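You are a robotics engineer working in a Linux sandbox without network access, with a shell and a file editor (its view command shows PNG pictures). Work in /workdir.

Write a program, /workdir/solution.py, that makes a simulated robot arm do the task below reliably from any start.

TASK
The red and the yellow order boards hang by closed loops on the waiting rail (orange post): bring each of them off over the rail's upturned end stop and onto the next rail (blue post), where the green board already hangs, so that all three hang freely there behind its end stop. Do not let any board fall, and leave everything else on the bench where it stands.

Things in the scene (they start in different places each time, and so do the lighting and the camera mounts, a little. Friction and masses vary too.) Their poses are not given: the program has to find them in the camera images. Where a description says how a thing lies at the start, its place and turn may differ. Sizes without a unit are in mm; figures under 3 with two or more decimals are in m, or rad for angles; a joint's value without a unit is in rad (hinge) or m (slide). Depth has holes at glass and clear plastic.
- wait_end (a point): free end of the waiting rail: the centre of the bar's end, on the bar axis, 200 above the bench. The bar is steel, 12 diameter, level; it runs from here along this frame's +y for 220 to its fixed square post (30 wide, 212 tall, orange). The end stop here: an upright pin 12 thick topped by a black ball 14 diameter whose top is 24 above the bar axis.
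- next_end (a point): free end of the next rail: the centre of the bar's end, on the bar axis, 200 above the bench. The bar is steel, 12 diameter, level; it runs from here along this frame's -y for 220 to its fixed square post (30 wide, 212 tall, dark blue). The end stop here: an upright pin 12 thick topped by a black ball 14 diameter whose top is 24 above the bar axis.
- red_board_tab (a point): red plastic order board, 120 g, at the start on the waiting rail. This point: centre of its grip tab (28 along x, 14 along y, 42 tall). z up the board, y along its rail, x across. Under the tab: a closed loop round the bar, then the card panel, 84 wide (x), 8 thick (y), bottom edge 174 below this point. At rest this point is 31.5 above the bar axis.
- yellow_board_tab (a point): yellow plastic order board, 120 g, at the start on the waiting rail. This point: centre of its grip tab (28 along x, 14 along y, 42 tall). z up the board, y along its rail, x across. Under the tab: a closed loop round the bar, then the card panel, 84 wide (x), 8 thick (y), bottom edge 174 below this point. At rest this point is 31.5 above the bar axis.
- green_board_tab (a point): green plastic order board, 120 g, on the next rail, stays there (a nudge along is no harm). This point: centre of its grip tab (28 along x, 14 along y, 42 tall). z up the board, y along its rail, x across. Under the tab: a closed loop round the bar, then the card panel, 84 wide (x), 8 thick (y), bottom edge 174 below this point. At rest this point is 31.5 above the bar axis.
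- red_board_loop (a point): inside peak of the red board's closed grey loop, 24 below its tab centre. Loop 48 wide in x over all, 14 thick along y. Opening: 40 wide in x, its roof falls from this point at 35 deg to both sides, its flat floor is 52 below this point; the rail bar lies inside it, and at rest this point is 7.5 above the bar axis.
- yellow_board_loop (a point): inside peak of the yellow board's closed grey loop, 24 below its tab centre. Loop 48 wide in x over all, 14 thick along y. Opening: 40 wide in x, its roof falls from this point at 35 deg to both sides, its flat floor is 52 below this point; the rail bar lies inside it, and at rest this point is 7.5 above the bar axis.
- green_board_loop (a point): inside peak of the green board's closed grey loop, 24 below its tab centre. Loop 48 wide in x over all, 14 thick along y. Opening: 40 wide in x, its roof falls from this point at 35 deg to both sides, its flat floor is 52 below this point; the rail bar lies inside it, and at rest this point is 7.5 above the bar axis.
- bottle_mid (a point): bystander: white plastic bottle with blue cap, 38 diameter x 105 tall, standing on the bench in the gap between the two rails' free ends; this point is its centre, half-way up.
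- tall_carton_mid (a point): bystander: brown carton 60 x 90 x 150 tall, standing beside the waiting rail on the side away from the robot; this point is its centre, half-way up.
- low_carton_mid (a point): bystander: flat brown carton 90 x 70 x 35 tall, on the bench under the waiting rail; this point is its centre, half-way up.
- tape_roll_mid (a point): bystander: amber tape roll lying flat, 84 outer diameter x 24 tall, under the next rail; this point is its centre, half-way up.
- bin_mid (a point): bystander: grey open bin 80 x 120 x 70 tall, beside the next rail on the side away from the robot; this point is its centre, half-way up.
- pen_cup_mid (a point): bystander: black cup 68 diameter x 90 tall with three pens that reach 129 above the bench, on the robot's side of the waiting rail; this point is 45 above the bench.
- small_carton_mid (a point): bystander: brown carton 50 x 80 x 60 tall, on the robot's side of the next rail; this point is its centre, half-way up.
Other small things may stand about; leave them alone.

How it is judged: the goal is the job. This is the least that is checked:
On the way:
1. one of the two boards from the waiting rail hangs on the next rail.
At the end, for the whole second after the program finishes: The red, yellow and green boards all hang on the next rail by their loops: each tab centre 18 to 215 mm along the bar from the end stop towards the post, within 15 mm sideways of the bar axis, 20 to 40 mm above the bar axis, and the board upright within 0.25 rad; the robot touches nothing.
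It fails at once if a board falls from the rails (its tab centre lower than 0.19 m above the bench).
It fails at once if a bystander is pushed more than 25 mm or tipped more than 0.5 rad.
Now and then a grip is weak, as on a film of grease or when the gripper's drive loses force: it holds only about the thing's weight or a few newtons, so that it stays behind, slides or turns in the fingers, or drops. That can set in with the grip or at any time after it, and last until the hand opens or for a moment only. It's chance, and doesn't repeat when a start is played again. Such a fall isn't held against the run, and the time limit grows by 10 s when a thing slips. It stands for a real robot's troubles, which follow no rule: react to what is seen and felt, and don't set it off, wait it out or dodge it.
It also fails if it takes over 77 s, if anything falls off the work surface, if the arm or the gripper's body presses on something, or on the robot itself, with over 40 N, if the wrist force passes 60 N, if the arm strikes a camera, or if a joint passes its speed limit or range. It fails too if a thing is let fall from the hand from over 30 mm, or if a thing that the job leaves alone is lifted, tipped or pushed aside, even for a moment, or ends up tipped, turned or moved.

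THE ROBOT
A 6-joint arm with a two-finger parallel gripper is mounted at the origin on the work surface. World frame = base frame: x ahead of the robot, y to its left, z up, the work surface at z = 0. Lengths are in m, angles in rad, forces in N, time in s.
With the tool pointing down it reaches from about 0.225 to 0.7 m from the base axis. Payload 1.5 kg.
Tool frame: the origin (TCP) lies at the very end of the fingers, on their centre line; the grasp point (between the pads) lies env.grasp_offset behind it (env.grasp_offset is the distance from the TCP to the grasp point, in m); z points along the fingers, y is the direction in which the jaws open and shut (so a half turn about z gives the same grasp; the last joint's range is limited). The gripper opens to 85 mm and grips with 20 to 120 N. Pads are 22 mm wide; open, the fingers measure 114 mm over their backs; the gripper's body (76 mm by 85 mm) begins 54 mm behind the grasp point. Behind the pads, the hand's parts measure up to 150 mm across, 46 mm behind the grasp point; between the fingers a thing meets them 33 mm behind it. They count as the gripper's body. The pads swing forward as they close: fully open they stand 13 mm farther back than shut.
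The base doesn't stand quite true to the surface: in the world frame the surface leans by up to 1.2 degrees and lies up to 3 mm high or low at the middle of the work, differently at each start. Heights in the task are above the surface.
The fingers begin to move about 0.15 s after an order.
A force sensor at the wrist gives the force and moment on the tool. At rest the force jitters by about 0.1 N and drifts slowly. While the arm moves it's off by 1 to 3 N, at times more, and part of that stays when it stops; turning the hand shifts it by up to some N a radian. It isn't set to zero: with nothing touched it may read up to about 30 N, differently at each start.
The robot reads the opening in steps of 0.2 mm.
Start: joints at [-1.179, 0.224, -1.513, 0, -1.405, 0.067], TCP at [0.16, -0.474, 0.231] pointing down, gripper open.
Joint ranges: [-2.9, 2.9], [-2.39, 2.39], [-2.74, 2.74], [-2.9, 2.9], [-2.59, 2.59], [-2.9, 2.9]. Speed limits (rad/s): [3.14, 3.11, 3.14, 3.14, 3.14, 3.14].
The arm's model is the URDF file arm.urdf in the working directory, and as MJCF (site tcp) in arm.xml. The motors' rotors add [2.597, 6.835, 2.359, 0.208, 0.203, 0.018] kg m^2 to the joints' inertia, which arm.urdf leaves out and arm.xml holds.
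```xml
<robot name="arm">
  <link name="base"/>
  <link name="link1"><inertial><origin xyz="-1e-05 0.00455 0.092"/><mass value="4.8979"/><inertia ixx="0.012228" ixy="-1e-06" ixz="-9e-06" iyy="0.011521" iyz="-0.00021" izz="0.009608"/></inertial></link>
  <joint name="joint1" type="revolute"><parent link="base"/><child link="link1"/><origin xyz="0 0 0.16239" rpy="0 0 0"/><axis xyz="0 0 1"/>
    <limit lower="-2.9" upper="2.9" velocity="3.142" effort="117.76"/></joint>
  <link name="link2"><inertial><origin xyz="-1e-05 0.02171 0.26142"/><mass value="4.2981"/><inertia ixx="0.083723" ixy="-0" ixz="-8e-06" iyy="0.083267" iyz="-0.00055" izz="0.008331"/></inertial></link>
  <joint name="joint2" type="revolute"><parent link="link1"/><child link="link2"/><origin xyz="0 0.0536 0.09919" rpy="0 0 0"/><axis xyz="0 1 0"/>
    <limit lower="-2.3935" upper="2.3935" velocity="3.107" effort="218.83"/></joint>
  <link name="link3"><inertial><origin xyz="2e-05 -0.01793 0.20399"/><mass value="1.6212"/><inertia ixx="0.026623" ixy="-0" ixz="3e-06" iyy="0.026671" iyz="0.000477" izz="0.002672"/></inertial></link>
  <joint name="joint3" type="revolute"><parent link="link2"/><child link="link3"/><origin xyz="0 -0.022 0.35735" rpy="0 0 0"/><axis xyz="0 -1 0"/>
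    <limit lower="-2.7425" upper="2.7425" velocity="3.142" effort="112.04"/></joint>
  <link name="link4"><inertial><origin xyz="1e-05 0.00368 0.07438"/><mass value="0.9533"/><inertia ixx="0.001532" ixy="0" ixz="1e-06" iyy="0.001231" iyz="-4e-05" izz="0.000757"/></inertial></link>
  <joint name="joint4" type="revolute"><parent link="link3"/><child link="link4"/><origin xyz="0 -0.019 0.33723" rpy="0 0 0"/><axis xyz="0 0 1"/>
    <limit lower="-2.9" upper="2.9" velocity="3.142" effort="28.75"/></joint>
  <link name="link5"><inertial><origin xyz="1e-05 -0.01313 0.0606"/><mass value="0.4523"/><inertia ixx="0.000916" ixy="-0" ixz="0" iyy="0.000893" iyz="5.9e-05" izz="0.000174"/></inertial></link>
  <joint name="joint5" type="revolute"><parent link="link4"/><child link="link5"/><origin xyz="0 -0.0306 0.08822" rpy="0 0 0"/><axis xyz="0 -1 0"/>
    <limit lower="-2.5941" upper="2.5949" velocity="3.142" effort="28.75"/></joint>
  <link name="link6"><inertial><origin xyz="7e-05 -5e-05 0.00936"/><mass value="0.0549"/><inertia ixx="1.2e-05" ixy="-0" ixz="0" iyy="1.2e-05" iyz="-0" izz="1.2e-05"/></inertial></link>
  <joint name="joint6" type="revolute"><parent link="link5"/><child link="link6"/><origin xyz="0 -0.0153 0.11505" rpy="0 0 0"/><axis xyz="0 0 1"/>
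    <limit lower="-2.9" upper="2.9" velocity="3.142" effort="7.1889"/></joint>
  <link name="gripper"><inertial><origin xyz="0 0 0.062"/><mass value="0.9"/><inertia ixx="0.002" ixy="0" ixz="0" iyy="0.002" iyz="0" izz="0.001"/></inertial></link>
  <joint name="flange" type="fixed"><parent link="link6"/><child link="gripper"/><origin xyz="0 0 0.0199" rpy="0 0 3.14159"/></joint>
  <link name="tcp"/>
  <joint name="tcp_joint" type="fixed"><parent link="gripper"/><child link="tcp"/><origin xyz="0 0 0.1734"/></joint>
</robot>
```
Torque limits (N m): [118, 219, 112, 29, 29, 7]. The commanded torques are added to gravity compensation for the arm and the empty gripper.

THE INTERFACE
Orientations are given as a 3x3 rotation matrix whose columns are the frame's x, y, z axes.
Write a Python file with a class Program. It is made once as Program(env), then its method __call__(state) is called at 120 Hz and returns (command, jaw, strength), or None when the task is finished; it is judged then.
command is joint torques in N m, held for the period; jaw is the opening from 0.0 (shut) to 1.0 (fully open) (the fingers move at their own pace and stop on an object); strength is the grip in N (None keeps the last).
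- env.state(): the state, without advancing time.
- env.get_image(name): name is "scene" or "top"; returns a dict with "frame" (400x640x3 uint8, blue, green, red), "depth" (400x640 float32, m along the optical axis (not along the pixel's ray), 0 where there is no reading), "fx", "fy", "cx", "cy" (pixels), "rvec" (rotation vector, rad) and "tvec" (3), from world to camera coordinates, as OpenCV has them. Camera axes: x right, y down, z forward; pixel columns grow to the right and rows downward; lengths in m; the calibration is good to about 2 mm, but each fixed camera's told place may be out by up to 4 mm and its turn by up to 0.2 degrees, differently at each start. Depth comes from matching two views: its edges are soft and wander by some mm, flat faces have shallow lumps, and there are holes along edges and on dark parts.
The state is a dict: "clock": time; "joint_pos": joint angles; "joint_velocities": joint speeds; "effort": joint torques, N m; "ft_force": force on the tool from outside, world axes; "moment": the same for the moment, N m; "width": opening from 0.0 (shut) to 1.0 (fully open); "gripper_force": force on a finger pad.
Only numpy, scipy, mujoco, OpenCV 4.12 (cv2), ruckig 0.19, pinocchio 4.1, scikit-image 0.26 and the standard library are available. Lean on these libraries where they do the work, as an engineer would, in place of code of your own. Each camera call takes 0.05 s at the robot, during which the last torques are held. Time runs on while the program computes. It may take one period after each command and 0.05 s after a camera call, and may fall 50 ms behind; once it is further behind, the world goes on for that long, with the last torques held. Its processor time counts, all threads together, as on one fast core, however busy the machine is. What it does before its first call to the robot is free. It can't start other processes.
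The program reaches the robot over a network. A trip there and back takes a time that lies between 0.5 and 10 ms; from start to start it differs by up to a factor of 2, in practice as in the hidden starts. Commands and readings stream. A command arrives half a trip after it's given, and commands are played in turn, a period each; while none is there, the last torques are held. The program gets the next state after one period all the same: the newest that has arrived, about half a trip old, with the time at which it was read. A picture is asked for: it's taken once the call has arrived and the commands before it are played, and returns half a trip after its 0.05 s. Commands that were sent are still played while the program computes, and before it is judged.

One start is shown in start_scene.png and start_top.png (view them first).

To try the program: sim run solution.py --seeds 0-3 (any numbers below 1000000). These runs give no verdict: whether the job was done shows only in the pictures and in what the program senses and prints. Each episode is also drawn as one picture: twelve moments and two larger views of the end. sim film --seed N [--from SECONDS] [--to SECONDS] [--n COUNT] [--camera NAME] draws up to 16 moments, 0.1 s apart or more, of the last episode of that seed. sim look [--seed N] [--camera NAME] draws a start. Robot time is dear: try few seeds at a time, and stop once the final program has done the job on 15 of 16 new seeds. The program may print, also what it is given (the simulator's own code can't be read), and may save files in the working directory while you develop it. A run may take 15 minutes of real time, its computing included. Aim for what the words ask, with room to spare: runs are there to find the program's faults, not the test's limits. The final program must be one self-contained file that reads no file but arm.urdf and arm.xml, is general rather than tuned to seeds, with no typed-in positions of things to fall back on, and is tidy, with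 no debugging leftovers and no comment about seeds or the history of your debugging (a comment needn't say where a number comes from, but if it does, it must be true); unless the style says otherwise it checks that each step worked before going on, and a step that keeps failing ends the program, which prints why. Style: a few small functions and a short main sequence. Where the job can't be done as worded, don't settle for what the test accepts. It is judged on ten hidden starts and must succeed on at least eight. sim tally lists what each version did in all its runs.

View /workdir/start_scene.png

View /workdir/start_top.png

```bash
cd /workdir; ls -la; cat arm.xml; sim --help; nproc; python -V
```

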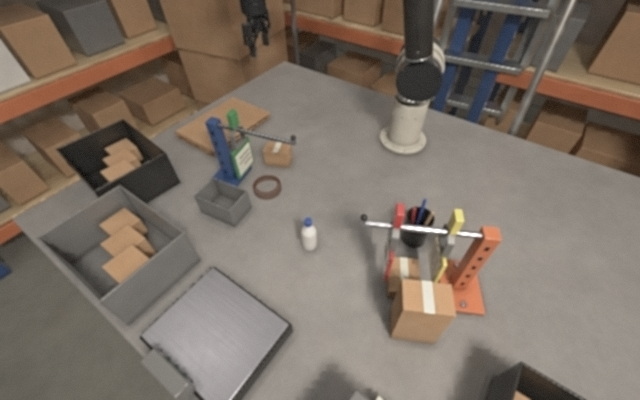

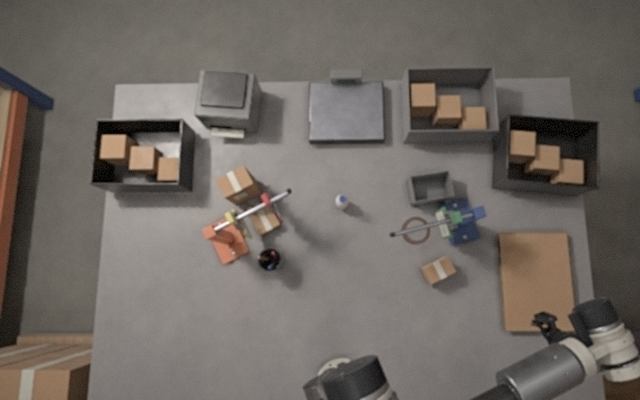

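```text
total 660
drwxr-xr-x  3 agent agent   4096 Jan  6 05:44 .
drwxr-xr-x 23 root  root    4096 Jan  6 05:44 ..
-rw-r--r--  1 agent agent   3036 Jan  1  1970 arm.urdf
-rw-r--r--  1 agent agent   2072 Jan  1  1970 arm.xml
drwxr-xr-x  2 agent agent   4096 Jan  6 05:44 pics
-rw-r--r--  1 agent agent 326403 Jan  1  1970 start_scene.png
-rw-r--r--  1 agent agent 326586 Jan  1  1970 start_top.png
<mujoco model="arm">
  <compiler angle="radian" eulerseq="XYZ"/>
  <worldbody>
    <body name="link1" pos="0 0 0.16239" euler="0 0 0">
      <joint name="joint1" axis="0 0 1" range="-2.9 2.9" armature="2.6"/>
      <inertial pos="-1e-05 0.00455 0.092" mass="4.8979" fullinertia="0.012228 0.011521 0.009608 -1e-06 -9e-06 -0.00021"/>
      <body name="link2" pos="0 0.0536 0.09919" euler="0 0 0">
        <joint name="joint2" axis="0 1 0" range="-2.3935 2.3935" armature="6.83"/>
        <inertial pos="-1e-05 0.02171 0.26142" mass="4.2981" fullinertia="0.083723 0.083267 0.008331 -0 -8e-06 -0.00055"/>
        <body name="link3" pos="0 -0.022 0.35735" euler="0 0 0">
          <joint name="joint3" axis="0 -1 0" range="-2.7425 2.7425" armature="2.36"/>
          <inertial pos="2e-05 -0.01793 0.20399" mass="1.6212" fullinertia="0.026623 0.026671 0.002672 -0 3e-06 0.000477"/>
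          <body name="link4" pos="0 -0.019 0.33723" euler="0 0 0">
            <joint name="joint4" axis="0 0 1" range="-2.9 2.9" armature="0.208"/>
            <inertial pos="1e-05 0.00368 0.07438" mass="0.9533" fullinertia="0.001532 0.001231 0.000757 0 1e-06 -4e-05"/>
            <body name="link5" pos="0 -0.0306 0.08822" euler="0 0 0">
              <joint name="joint5" axis="0 -1 0" range="-2.5941 2.5949" armature="0.203"/>
              <inertial pos="1e-05 -0.01313 0.0606" mass="0.4523" fullinertia="0.000916 0.000893 0.000174 -0 0 5.9e-05"/>
              <body name="link6" pos="0 -0.0153 0.11505" euler="0 0 0">
                <joint name="joint6" axis="0 0 1" range="-2.9 2.9" armature="0.0175"/>
                <inertial pos="7e-05 -5e-05 0.00936" mass="0.0549" fullinertia="1.2e-05 1.2e-05 1.2e-05 -0 0 -0"/>
                <body name="gripper" pos="0 0 0.0199" euler="0 0 3.14159">
                  <inertial pos="0 0 0.062" mass="0.9" diaginertia="0.002 0.002 0.001"/>
                  <site name="tcp" pos="0 0 0.1734"/>
                </body>
              </body>
            </body>
          </body>
        </body>
      </body>
    </body>
  </worldbody>
</mujoco>usage: sim [-h] {run,look,film,tally} ...

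positional arguments:
  {run,look,film,tally}

options:
  -h, --help            show this help message and exit
4
Python 3.13.15
```

```bash
cd /workdir; sim run --help; sim look --help; sim film --help; sim tally --help; ls pics; cat arm.urdf | head -5
mkdir -p data
cat > probe.py <<'E'
import numpy as np, pickle, time, os, glob
class Program:
    def __init__(s, env):
        s.env=env
        print([a for a in dir(env) if not a.startswith('_')], env.grasp_offset)
        d={'state':env.state()}
        print(d['state'])
        for k in range(3):
            for n in ('scene','top'):
                d[n,k]=env.get_image(n)
        print(env.state())
        i=len(glob.glob('/workdir/data/p*.pkl'))
        pickle.dump(d,open('/workdir/data/p%d_%d.pkl'%(i,os.getpid()),'wb'))
    def __call__(s,st):
        return None
E
sim run probe.py --seeds 0-5; ls data
```

```text
usage: sim run [-h] [--seeds SEEDS] [--film] program

positional arguments:
  program

options:
  -h, --help     show this help message and exit
  --seeds SEEDS
  --film
usage: sim look [-h] [--seed SEED] [--camera CAMERA]

options:
  -h, --help       show this help message and exit
  --seed SEED
  --camera CAMERA
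usage: sim film [-h] [--seed SEED] [--from START] [--to STOP] [--n N]
                [--camera CAMERA]

options:
  -h, --help       show this help message and exit
  --seed SEED
  --from START
  --to STOP
  --n N
  --camera CAMERA
usage: sim tally [-h] [program]

positional arguments:
  program

options:
  -h, --help  show this help message and exit
<robot name="arm">
  <link name="base"/>
  <link name="link1"><inertial><origin xyz="-1e-05 0.00455 0.092"/><mass value="4.8979"/><inertia ixx="0.012228" ixy="-1e-06" ixz="-9e-06" iyy="0.011521" iyz="-0.00021" izz="0.009608"/></inertial></link>
  <joint name="joint1" type="revolute"><parent link="base"/><child link="link1"/><origin xyz="0 0 0.16239" rpy="0 0 0"/><axis xyz="0 0 1"/>
    <limit lower="-2.9" upper="2.9" velocity="3.142" effort="117.76"/></joint>
seed 0: ran (1.66 s)
  peaks (forces smoothed over 0.04 s; joint_speed as a share of its limit): {'wrist_N': 0.02, 'joint_speed': 0.0}
  printed:
    ['MotionError', 'get_image', 'grasp_offset', 'state'] 0.0187
    {'clock': 0.0, 'joint_pos': array([-1.17939771e+00,  2.24355750e-01, -1.51387556e+00,  1.15989737e-04,
           -1.40460312e+00,  6.65934111e-02]), 'joint_velocities': array([ 3.59537900e-04, -2.07920427e-04, -7.25623506e-04, -3.00421733e-04,
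           -5.98928820e-04, -2.30350492e-05]), 'effort': array([-8.89676967e-02, -1.80275224e+01,  1.27312390e+01, -6.02127592e-01,
            1.59748809e-02,  4.99510151e-03]), 'ft_force': array([  8.33996356,  16.17993815, -27.11099781]), 'moment': array([ 0.53931628, -0.02460468,  0.15250313]), 'gripper_force': 0.0, 'width': 1.0001170960187353}
    {'clock': 0.3583, 'joint_pos': array([-1.17939831e+00,  2.24352836e-01, -1.51387717e+00,  1.12634950e-04,
           -1.40460286e+00,  6.65975535e-02]), 'joint_velocities': array([-0.00061225, -0.0002071 , -0.0004972 , -0.00028146, -0.00039352,
           -0.00015214]), 'effort': array([-1.10427951e-01, -1.81342734e+01,  1.28255092e+01, -6.03732924e-01,
            1.40228462e-02,  1.09670030e-02]), 'ft_force': array([  8.38579842,  15.74918914, -27.09859648]), 'moment': array([ 0.53809405, -0.0215056 ,  0.14018864]), 'gripper_force': 0.0, 'width': 1.0001170960187353}
seed 1: ran (1.64 s)
  peaks (forces smoothed over 0.04 s; joint_speed as a share of its limit): {'wrist_N': 0.02, 'joint_speed': 0.0}
  printed:
    ['MotionError', 'get_image', 'grasp_offset', 'state'] 0.0187
    {'clock': 0.0, 'joint_pos': array([-1.17941468e+00,  2.24361408e-01, -1.51387866e+00,  1.05403241e-04,
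           -1.40460038e+00,  6.66015390e-02]), 'joint_velocities': array([-1.34947924e-04,  1.40659158e-04, -6.20280242e-04, -3.35933934e-05,
            7.77011393e-04,  5.99870899e-04]), 'effort': array([ 2.91286895e-01, -1.81443963e+01,  1.27152427e+01, -5.61001629e-01,
            1.96285538e-02,  1.16767000e-02]), 'ft_force': array([  2.45104787, -15.31748265,  -6.9880417 ]), 'moment': array([ 0.04985581, -0.00059312,  0.03683796]), 'gripper_force': 0.0, 'width': 1.0001170960187353}
    {'clock': 0.3417, 'joint_pos': array([-1.17940579e+00,  2.24364853e-01, -1.51387794e+00,  1.10193288e-04,
           -1.40460234e+00,  6.66006984e-02]), 'joint_velocities': array([-1.07627488e-04,  2.73514455e-04,  2.49843719e-05, -6.09912883e-04,
           -3.34211689e-05, -2.86816010e-04]), 'effort': array([ 2.67623046e-01, -1.82109219e+01,  1.27900952e+01, -5.34893181e-01,
            8.67443895e-03,  1.30019575e-02]), 'ft_force': array([  2.63543007, -15.48286432,  -6.77285828]), 'moment': array([ 0.02657369, -0.0122807 ,  0.02391212]), 'gripper_force': 0.0, 'width': 1.0001170960187353}
seed 2: ran (1.65 s)
  peaks (forces smoothed over 0.04 s; joint_speed as a share of its limit): {'wrist_N': 0.03, 'joint_speed': 0.0}
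  printed:
    ['MotionError', 'get_image', 'grasp_offset', 'state'] 0.0187
    {'clock': 0.0, 'joint_pos': array([-1.17938548e+00,  2.24358058e-01, -1.51387820e+00,  1.17747920e-04,
           -1.40460611e+00,  6.66039005e-02]), 'joint_velocities': array([-0.0002239 , -0.00030563,  0.00044475,  0.00025375,  0.00043035,
           -0.0005473 ]), 'effort': array([-1.77790914e-01, -1.80330366e+01,  1.27348149e+01, -6.11554130e-01,
            1.92449514e-02, -8.99341243e-03]), 'ft_force': array([ -0.62221174,  -5.9251541 , -23.23736362]), 'moment': array([ 0.12737426, -0.35022224,  0.08766467]), 'gripper_force': 0.0, 'width': 1.0001170960187353}
    {'clock': 0.35, 'joint_pos': array([-1.17939164e+00,  2.24357445e-01, -1.51388025e+00,  1.16301757e-04,
           -1.40460444e+00,  6.65975567e-02]), 'joint_velocities': array([-2.90214046e-04, -2.41703186e-04,  2.27055910e-05, -3.06614590e-04,
            3.66602852e-04,  3.88137105e-04]), 'effort': array([-1.94860798e-01, -1.80988507e+01,  1.28137247e+01, -6.05099583e-01,
            2.44717692e-02,  1.00120222e-04]), 'ft_force': array([ -0.53459301,  -6.1024622 , -23.23164925]), 'moment': array([ 0.11638985, -0.35841736,  0.10476594]), 'gripper_force': 0.0, 'width': 1.0001170960187353}
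seed 3: ran (1.66 s)
  peaks (forces smoothed over 0.04 s; joint_speed as a share of its limit): {'wrist_N': 0.02, 'joint_speed': 0.0}
  printed:
    ['MotionError', 'get_image', 'grasp_offset', 'state'] 0.0187
    {'clock': 0.0, 'joint_pos': array([-1.17937931e+00,  2.24365148e-01, -1.51387753e+00,  1.21658982e-04,
           -1.40459364e+00,  6.65998667e-02]), 'joint_velocities': array([-3.41411995e-04,  3.72010828e-04,  6.75297752e-05,  3.97766781e-04,
           -1.40068452e-04, -3.80761833e-04]), 'effort': array([-3.62714722e-01, -1.83237485e+01,  1.26731509e+01, -6.19708018e-01,
           -2.21746242e-03, -1.77995637e-03]), 'ft_force': array([ 7.60439087, -0.08643877,  0.60104264]), 'moment': array([-0.01558479, -0.09632919,  0.06950755]), 'gripper_force': 0.0, 'width': 1.0001170960187353}
    {'clock': 0.3583, 'joint_pos': array([-1.17937618e+00,  2.24361428e-01, -1.51387678e+00,  1.24421688e-04,
           -1.40459668e+00,  6.65985815e-02]), 'joint_velocities': array([-4.82648802e-04, -1.19370227e-04, -3.57772025e-05,  5.57071372e-04,
            1.10336147e-05, -2.05560778e-04]), 'effort': array([-3.65202254e-01, -1.83720704e+01,  1.27647450e+01, -6.55497888e-01,
           -9.78370468e-03, -1.08295156e-02]), 'ft_force': array([ 7.57867402, -0.2987851 ,  0.55613582]), 'moment': array([-0.01953712, -0.09012184,  0.06855238]), 'gripper_force': 0.0, 'width': 1.0001170960187353}
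seed 4: ran (1.65 s)
  peaks (forces smoothed over 0.04 s; joint_speed as a share of its limit): {'wrist_N': 0.02, 'joint_speed': 0.0}
  printed:
    ['MotionError', 'get_image', 'grasp_offset', 'state'] 0.0187
    {'clock': 0.0, 'joint_pos': array([-1.17941110e+00,  2.24363767e-01, -1.51387649e+00,  1.11507892e-04,
           -1.40459850e+00,  6.65996508e-02]), 'joint_velocities': array([-7.58533986e-05,  1.84008203e-04, -2.14233538e-04, -3.24459872e-04,
           -3.29591175e-04,  1.49630885e-04]), 'effort': array([ 2.34673502e-01, -1.82476318e+01,  1.26893382e+01, -5.64761446e-01,
           -1.24449740e-02, -6.86696577e-03]), 'ft_force': array([-18.86226404,  -1.52678464,  -5.73476174]), 'moment': array([-0.08357537,  0.51670293,  0.15689036]), 'gripper_force': 0.0, 'width': 1.0001170960187353}
    {'clock': 0.35, 'joint_pos': array([-1.17941287e+00,  2.24359619e-01, -1.51388338e+00,  1.08174601e-04,
           -1.40459973e+00,  6.66062470e-02]), 'joint_velocities': array([-3.58656290e-04,  2.77832790e-04, -3.37116746e-05, -1.13831039e-04,
           -3.34004146e-04,  5.64826359e-04]), 'effort': array([ 2.13012009e-01, -1.83115680e+01,  1.27700433e+01, -5.62479919e-01,
            1.20736189e-02, -3.78812934e-03]), 'ft_force': array([-19.00635264,  -1.45670416,  -5.65341783]), 'moment': array([-0.07405738,  0.52336411,  0.14585998]), 'gripper_force': 0.0, 'width': 1.0001170960187353}
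seed 5: ran (1.66 s)
  peaks (forces smoothed over 0.04 s; joint_speed as a share of its limit): {'wrist_N': 0.02, 'joint_speed': 0.0}
  printed:
    ['MotionError', 'get_image', 'grasp_offset', 'state'] 0.0187
    {'clock': 0.0, 'joint_pos': array([-1.17938996e+00,  2.24352234e-01, -1.51388115e+00,  1.11578354e-04,
           -1.40460325e+00,  6.65959039e-02]), 'joint_velocities': array([ 1.96246645e-04,  7.69212907e-04, -3.58244456e-04, -6.40874400e-04,
            2.17011894e-04, -3.53612737e-05]), 'effort': array([-1.50576919e-01, -1.79743452e+01,  1.27377415e+01, -5.96582147e-01,
            1.37449043e-02,  5.85034415e-03]), 'ft_force': array([  3.76511589, -19.05362566,  -3.70292577]), 'moment': array([-1.30529567, -0.14689298, -0.58390997]), 'gripper_force': 0.0, 'width': 1.0001170960187353}
    {'clock': 0.3583, 'joint_pos': array([-1.17938921e+00,  2.24356929e-01, -1.51388113e+00,  1.16597283e-04,
           -1.40460500e+00,  6.65984864e-02]), 'joint_velocities': array([ 2.49549241e-05,  1.63784587e-04, -2.37770500e-04,  5.71207827e-05,
            2.21866006e-04, -8.00517395e-05]), 'effort': array([-1.49246764e-01, -1.80092621e+01,  1.28471123e+01, -5.91948017e-01,
            2.78780473e-02,  1.19434457e-02]), 'ft_force': array([  3.4767488 , -19.03112611,  -3.52057694]), 'moment': array([-1.30114611, -0.13740045, -0.57502157]), 'gripper_force': 0.0, 'width': 1.0001170960187353}
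6 run
p0_943.pkl
p1_938.pkl
p1_941.pkl
p3_945.pkl
p4_2063.pkl
p5_2060.pkl
```

```bash
cd /workdir; ls pics; cat > v.py <<'E'
import numpy as np, pickle, glob, cv2
fs=sorted(glob.glob('data/p*.pkl'))
rows=[]
for f in fs:
    d=pickle.load(open(f,'rb'))
    print(f,d['state']['ft_force'])
    for n in ('scene','top'):
        im=d[n,0]; R=cv2.Rodrigues(np.array(im['rvec']))[0]
        print(n,im['fx'],im['fy'],im['cx'],im['cy'],-R.T@im['tvec'],R[2])
        a,b=d[n,0]['depth'],d[n,1]['depth']; m=(a>0)&(b>0)
        print('  frame-to-frame',np.median(abs(a-b)[m]),np.std(d[n,0]['frame'].astype(float)-d[n,1]['frame']))
    rows.append(np.hstack([d['scene',0]['frame'],d['top',0]['frame']]))
cv2.imwrite('a.png',np.vstack(rows[:3]));cv2.imwrite('b.png',np.vstack(rows[3:]))
E
python v.py
```

View /workdir/a.png

View /workdir/b.png

```text
data/p0_943.pkl [ -0.62221174  -5.9251541  -23.23736362]
scene 311.1762182974474 311.1762182974474 322.0367781430259 201.91803568506486 [0.8909672  0.27156322 0.67557332] [-0.51564579 -0.38478154 -0.76554071]
  frame-to-frame 0.002190888 2.1612833720462437
top 422.2416238089255 422.2416238089255 328.18158751329526 198.7912587377474 [0.31851774 0.02007465 1.30516101] [ 0.18353075 -0.01146361 -0.98294713]
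  frame-to-frame 0.0038768053 2.9693988393753137
data/p1_938.pkl [  8.33996356  16.17993815 -27.11099781]
scene 311.1762182974474 311.1762182974474 322.0367781430259 201.91803568506486 [0.87363586 0.26870822 0.68893461] [-0.51330061 -0.36002716 -0.77903975]
  frame-to-frame 0.00213933 2.2414967729084476
top 422.2416238089255 422.2416238089255 328.18158751329526 198.7912587377474 [ 0.32891216 -0.00382087  1.28317937] [ 0.17693344  0.00798025 -0.98419047]
  frame-to-frame 0.003713131 2.72377799345145
data/p1_941.pkl [  2.45104787 -15.31748265  -6.9880417 ]
scene 311.1762182974474 311.1762182974474 322.0367781430259 201.91803568506486 [0.88597405 0.25506828 0.64079907] [-0.55770842 -0.34048789 -0.756987  ]
  frame-to-frame 0.0020218492 2.2077704927748014
top 422.2416238089255 422.2416238089255 328.18158751329526 198.7912587377474 [0.33505517 0.0217123  1.30643552] [ 0.1690797  -0.00170834 -0.9856009 ]
  frame-to-frame 0.0039006472 2.665473678508201
data/p3_945.pkl [ 7.60439087 -0.08643877  0.60104264]
scene 311.1762182974474 311.1762182974474 322.0367781430259 201.91803568506486 [0.87850943 0.26112827 0.67865485] [-0.5080615  -0.36601647 -0.77968292]
  frame-to-frame 0.00217247 2.1288115304983064
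top 422.2416238089255 422.2416238089255 328.18158751329526 198.7912587377474 [0.31047888 0.01376    1.301302  ] [ 0.17054607  0.01687141 -0.98520525]
  frame-to-frame 0.003794551 2.852762444262313
data/p4_2063.pkl [  3.76511589 -19.05362566  -3.70292577]
scene 311.1762182974474 311.1762182974474 322.0367781430259 201.91803568506486 [0.87901534 0.25134945 0.67335793] [-0.51429741 -0.36271627 -0.7771326 ]
  frame-to-frame 0.002123475 2.268714017547087
top 422.2416238089255 422.2416238089255 328.18158751329526 198.7912587377474 [0.32283051 0.01053522 1.29385983] [ 0.17233495 -0.00197047 -0.98503644]
  frame-to-frame 0.0037887096 3.0429041967146295
data/p5_2060.pkl [-18.86226404  -1.52678464  -5.73476174]
scene 311.1762182974474 311.1762182974474 322.0367781430259 201.91803568506486 [0.89756959 0.29306838 0.66804196] [-0.56211933 -0.36979601 -0.73977887]
  frame-to-frame 0.0021656752 2.287793545689507
top 422.2416238089255 422.2416238089255 328.18158751329526 198.7912587377474 [0.32948536 0.01209316 1.31291343] [ 0.17530477  0.01186466 -0.98444272]
  frame-to-frame 0.0039386153 2.7468894276746973
```

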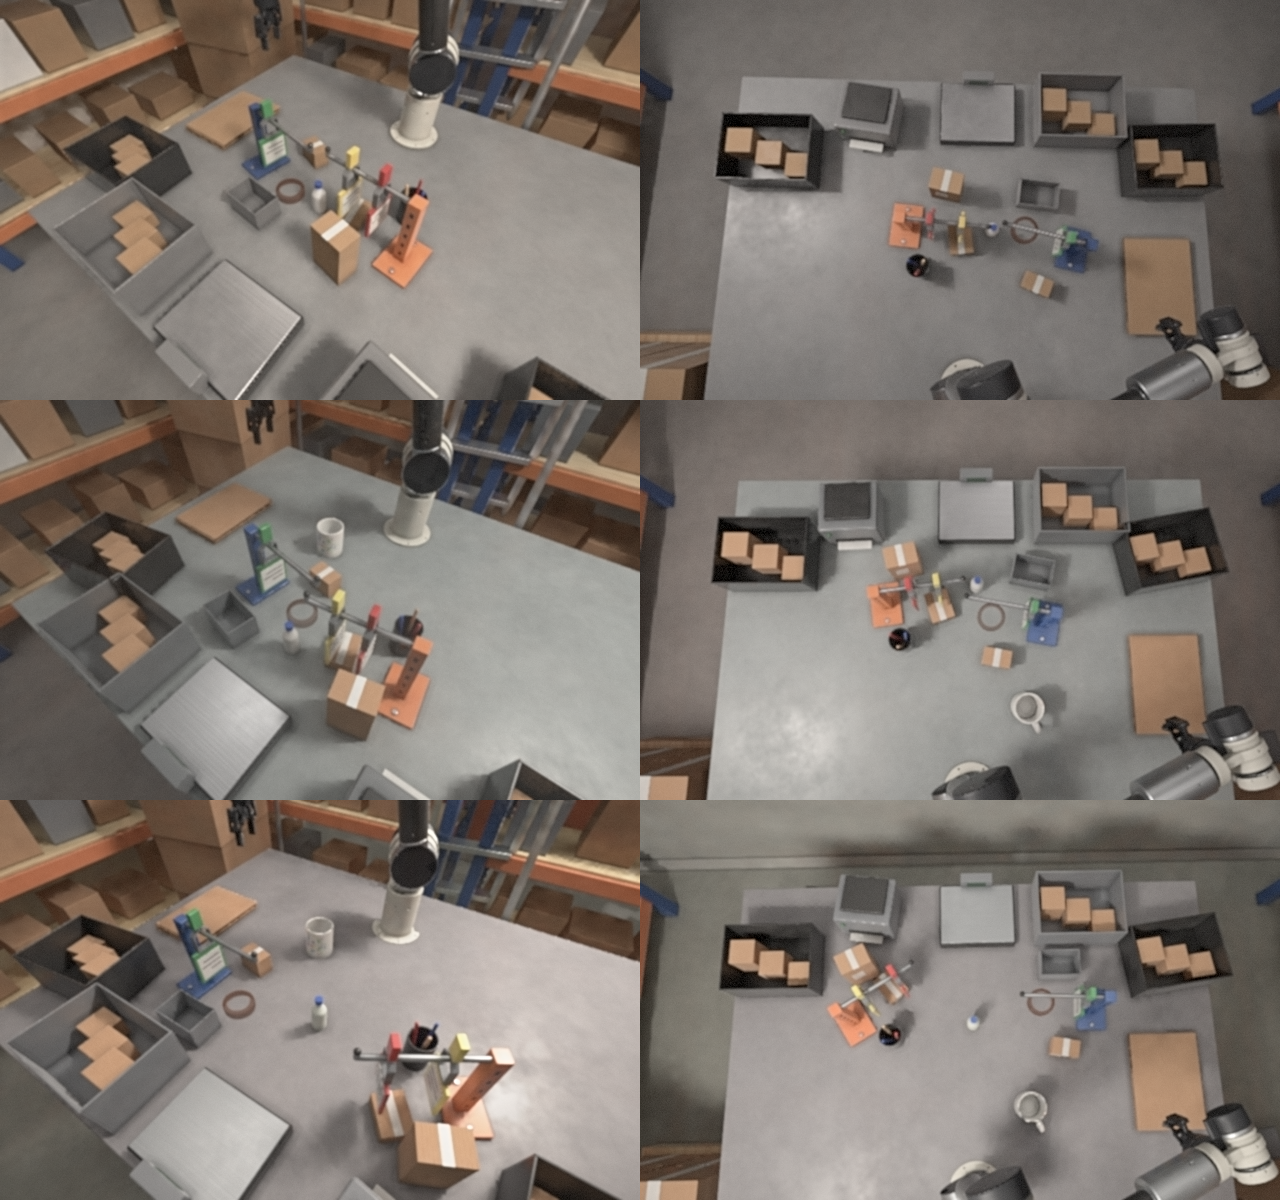

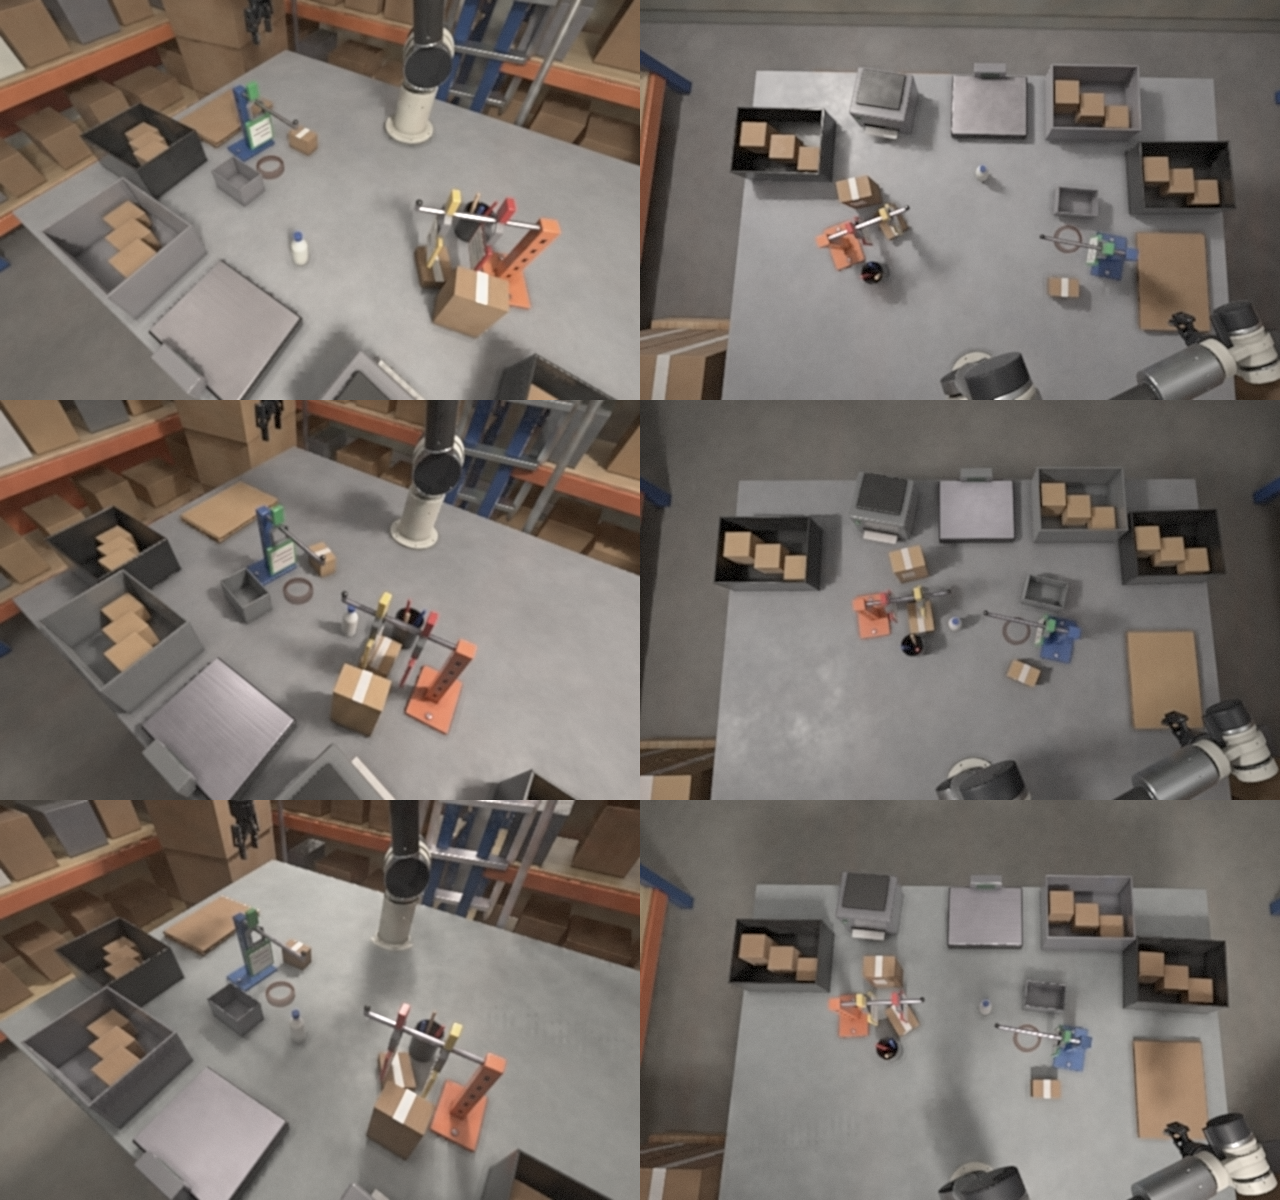

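```bash
cd /workdir; cat > v2.py <<'E'
import numpy as np, pickle, glob, cv2,sys
fs=sorted(glob.glob('data/p*.pkl'))
def cloud(im):
    R=cv2.Rodrigues(np.array(im['rvec']))[0]
    v,u=np.mgrid[:400,:640]; z=im['depth']
    P=np.stack([(u-im['cx'])/im['fx']*z,(v-im['cy'])/im['fy']*z,z],-1)
    return (P-np.ravel(im['tvec']))@R
d=pickle.load(open(fs[int(sys.argv[1])],'rb'))
out=[]
for n,(x0,y0,w,h) in (('scene',(200,90,320,200)),('top',(190,130,320,160))):
    im=d[n,0]; fr=np.mean([d[n,k]['frame'] for k in range(3)],0).astype(np.uint8)
    Z=cloud(im)[...,2]; c=cv2.applyColorMap(np.clip(Z/0.28*255,0,255).astype(np.uint8),cv2.COLORMAP_TURBO); c[im['depth']==0]=0
    out.append(cv2.resize(np.vstack([fr[y0:y0+h,x0:x0+w],c[y0:y0+h,x0:x0+w]]),None,fx=4,fy=4,interpolation=cv2.INTER_NEAREST))
cv2.imwrite('a.png',out[0]);cv2.imwrite('b.png',out[1])
E
python v2.py 1
```

View /workdir/a.png

View /workdir/b.png

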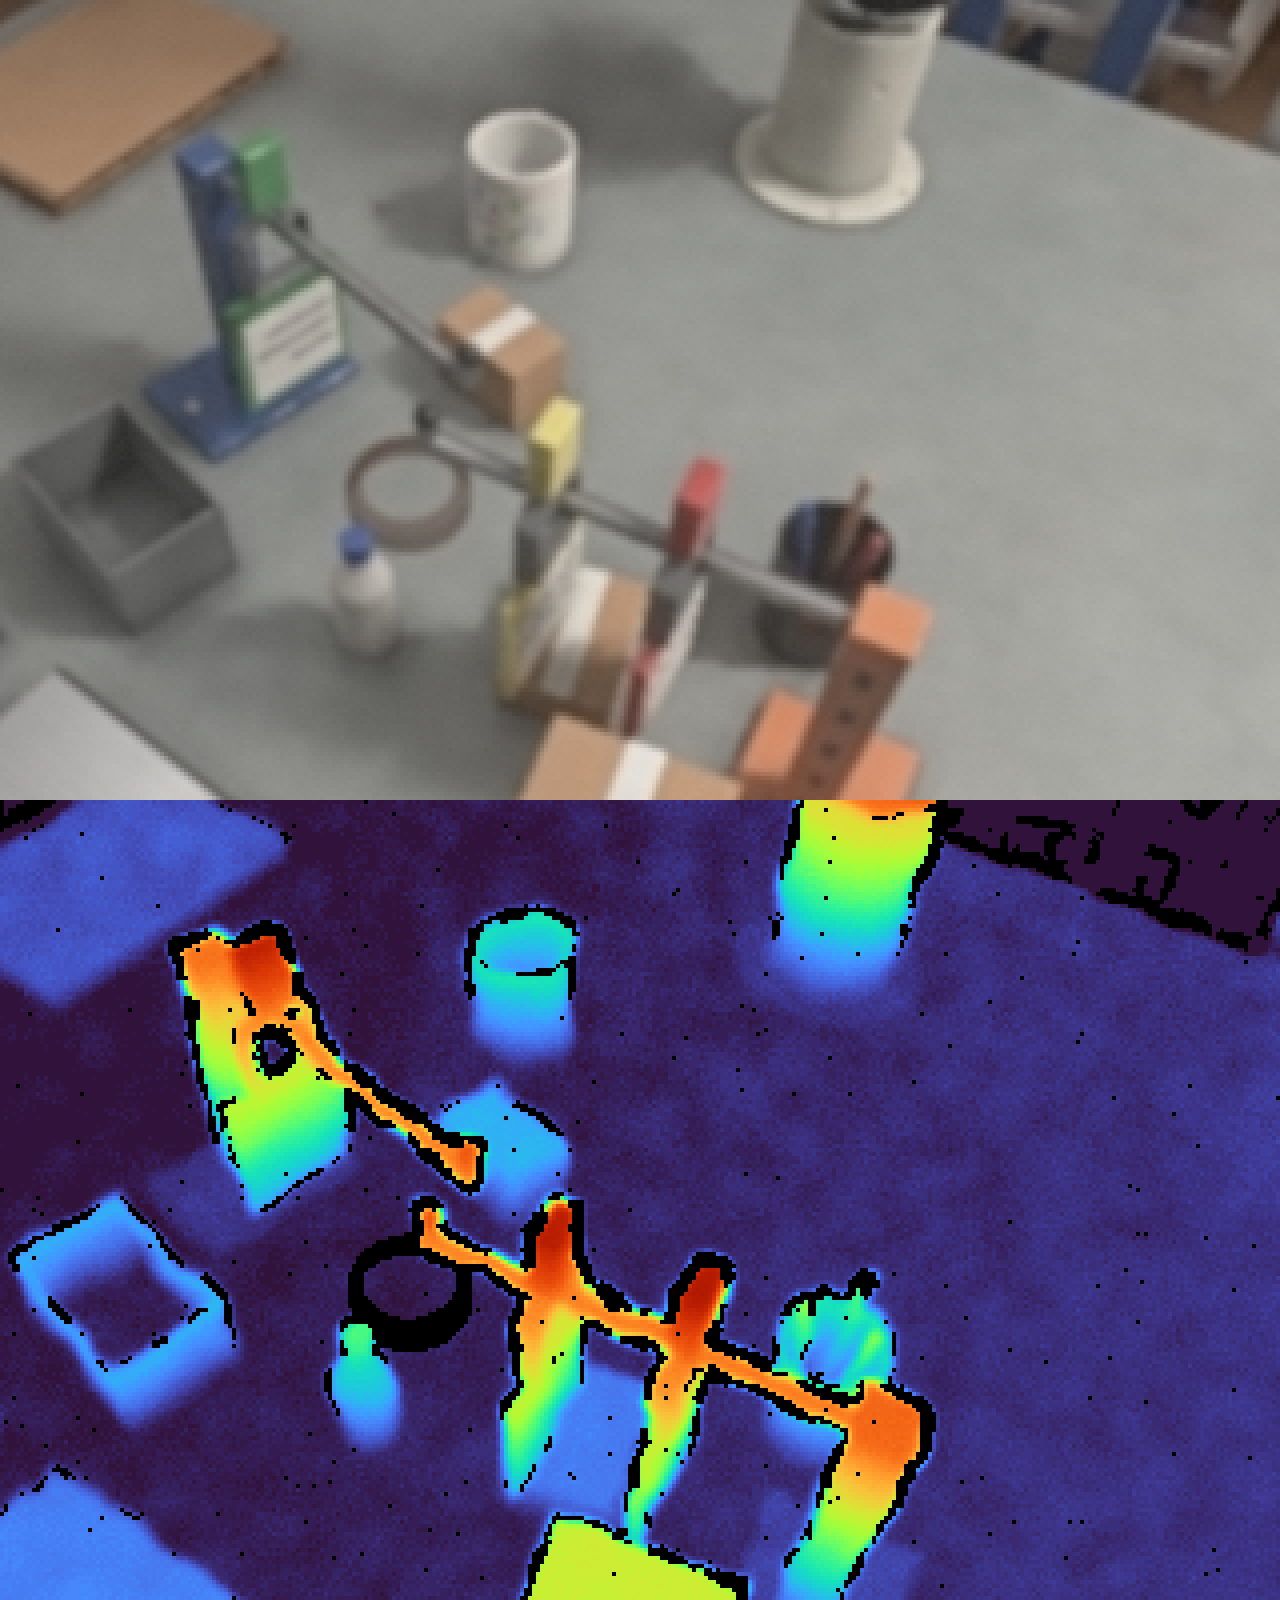

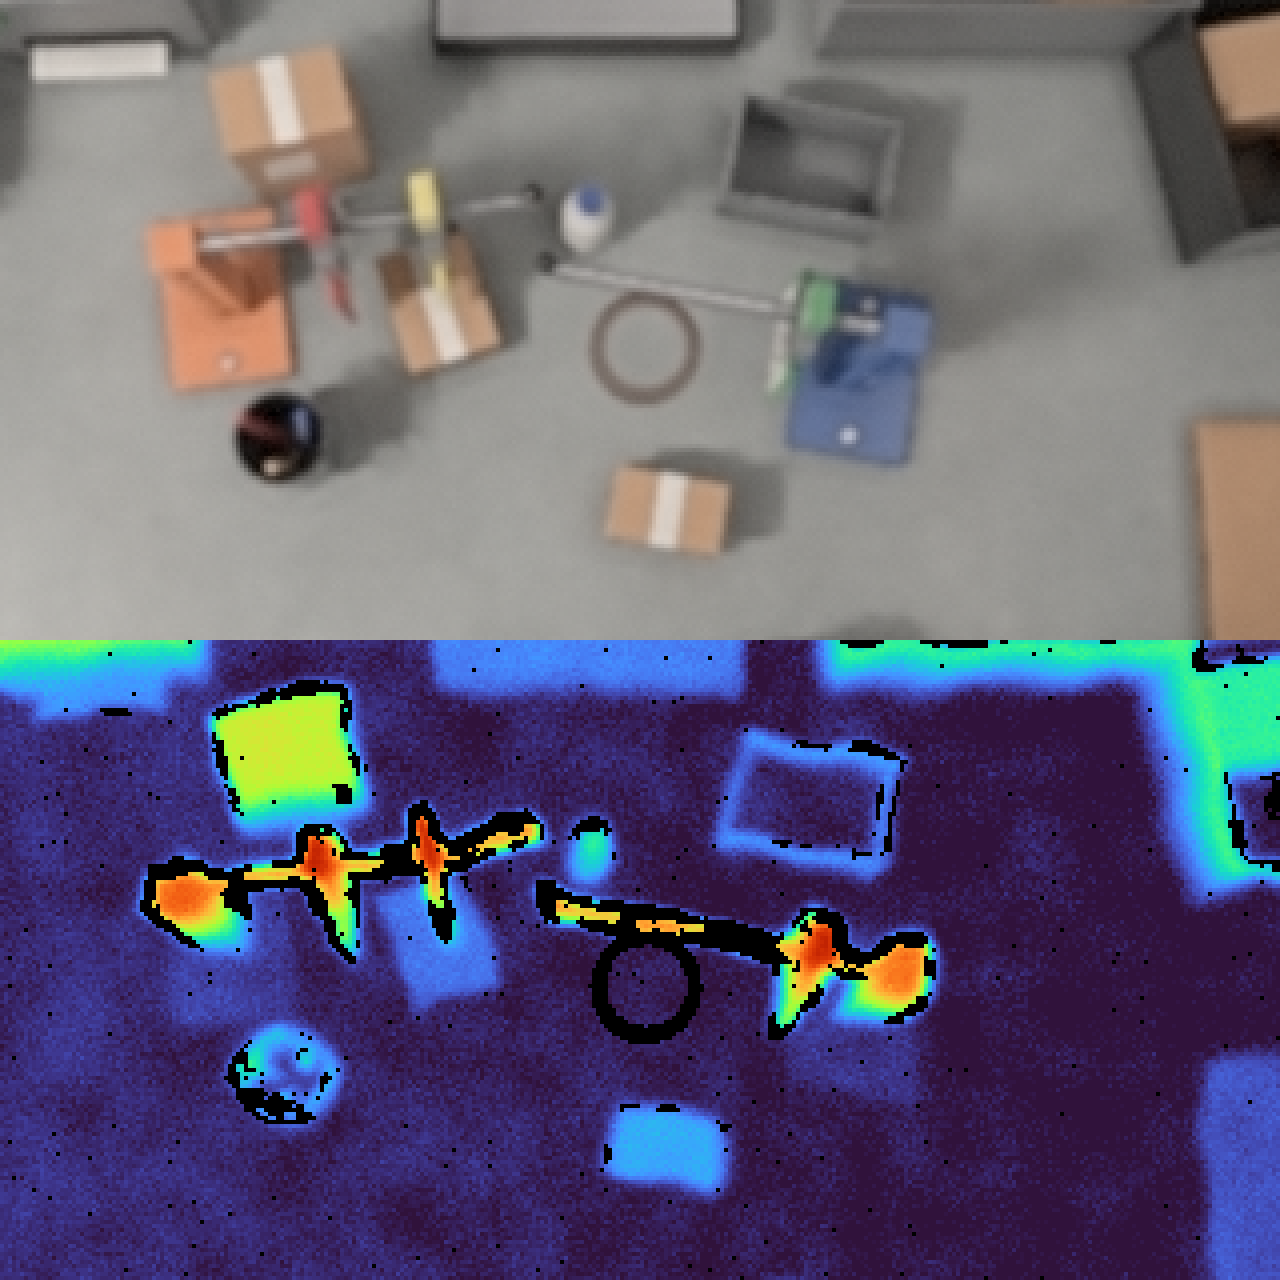

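```bash
cd /workdir; cat > probe.py <<'E'
import numpy as np, pickle
class Program:
    def __init__(s, env):
        d={'state':env.state()}
        for k in range(3):
            for n in ('scene','top'):
                d[n,k]=env.get_image(n)
        tag='%d'%(abs(d['top',0]['tvec'][0])*1e7)
        print(tag)
        pickle.dump(d,open('/workdir/data/q%s.pkl'%tag,'wb'))
    def __call__(s,st):
        return None
E
sim run probe.py --seeds 6-29 > probe.log; python - <<'E'
import re,os
t=open('probe.log').read()
for s,tag in re.findall(r'seed (\d+):.*?printed:\s+(\d+)',t,re.S): os.rename(f'data/q{tag}.pkl',f'data/s{int(s):03d}.pkl')
for s,f in enumerate(['p1_938','p1_941','p0_943','p3_945','p5_2060','p4_2063']): os.rename(f'data/{f}.pkl',f'data/s{s:03d}.pkl')
import pickle,glob,cv2,numpy as np
T=[]
for f in sorted(glob.glob('data/s*.pkl')):
    d=pickle.load(open(f,'rb')); a=d['top',0]['frame'][130:310,160:520].copy(); cv2.putText(a,f[6:9],(2,14),0,.5,(0,255,255)); T.append(a)
for k,n in enumerate('ab'):
    cv2.imwrite(n+'.png',cv2.resize(np.vstack([np.hstack(T[15*k+3*i:15*k+3*i+3]) for i in range(5)]),None,fx=1.5,fy=1.5,interpolation=cv2.INTER_CUBIC))
E
ls pics
```

View /workdir/a.png

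View /workdir/b.png

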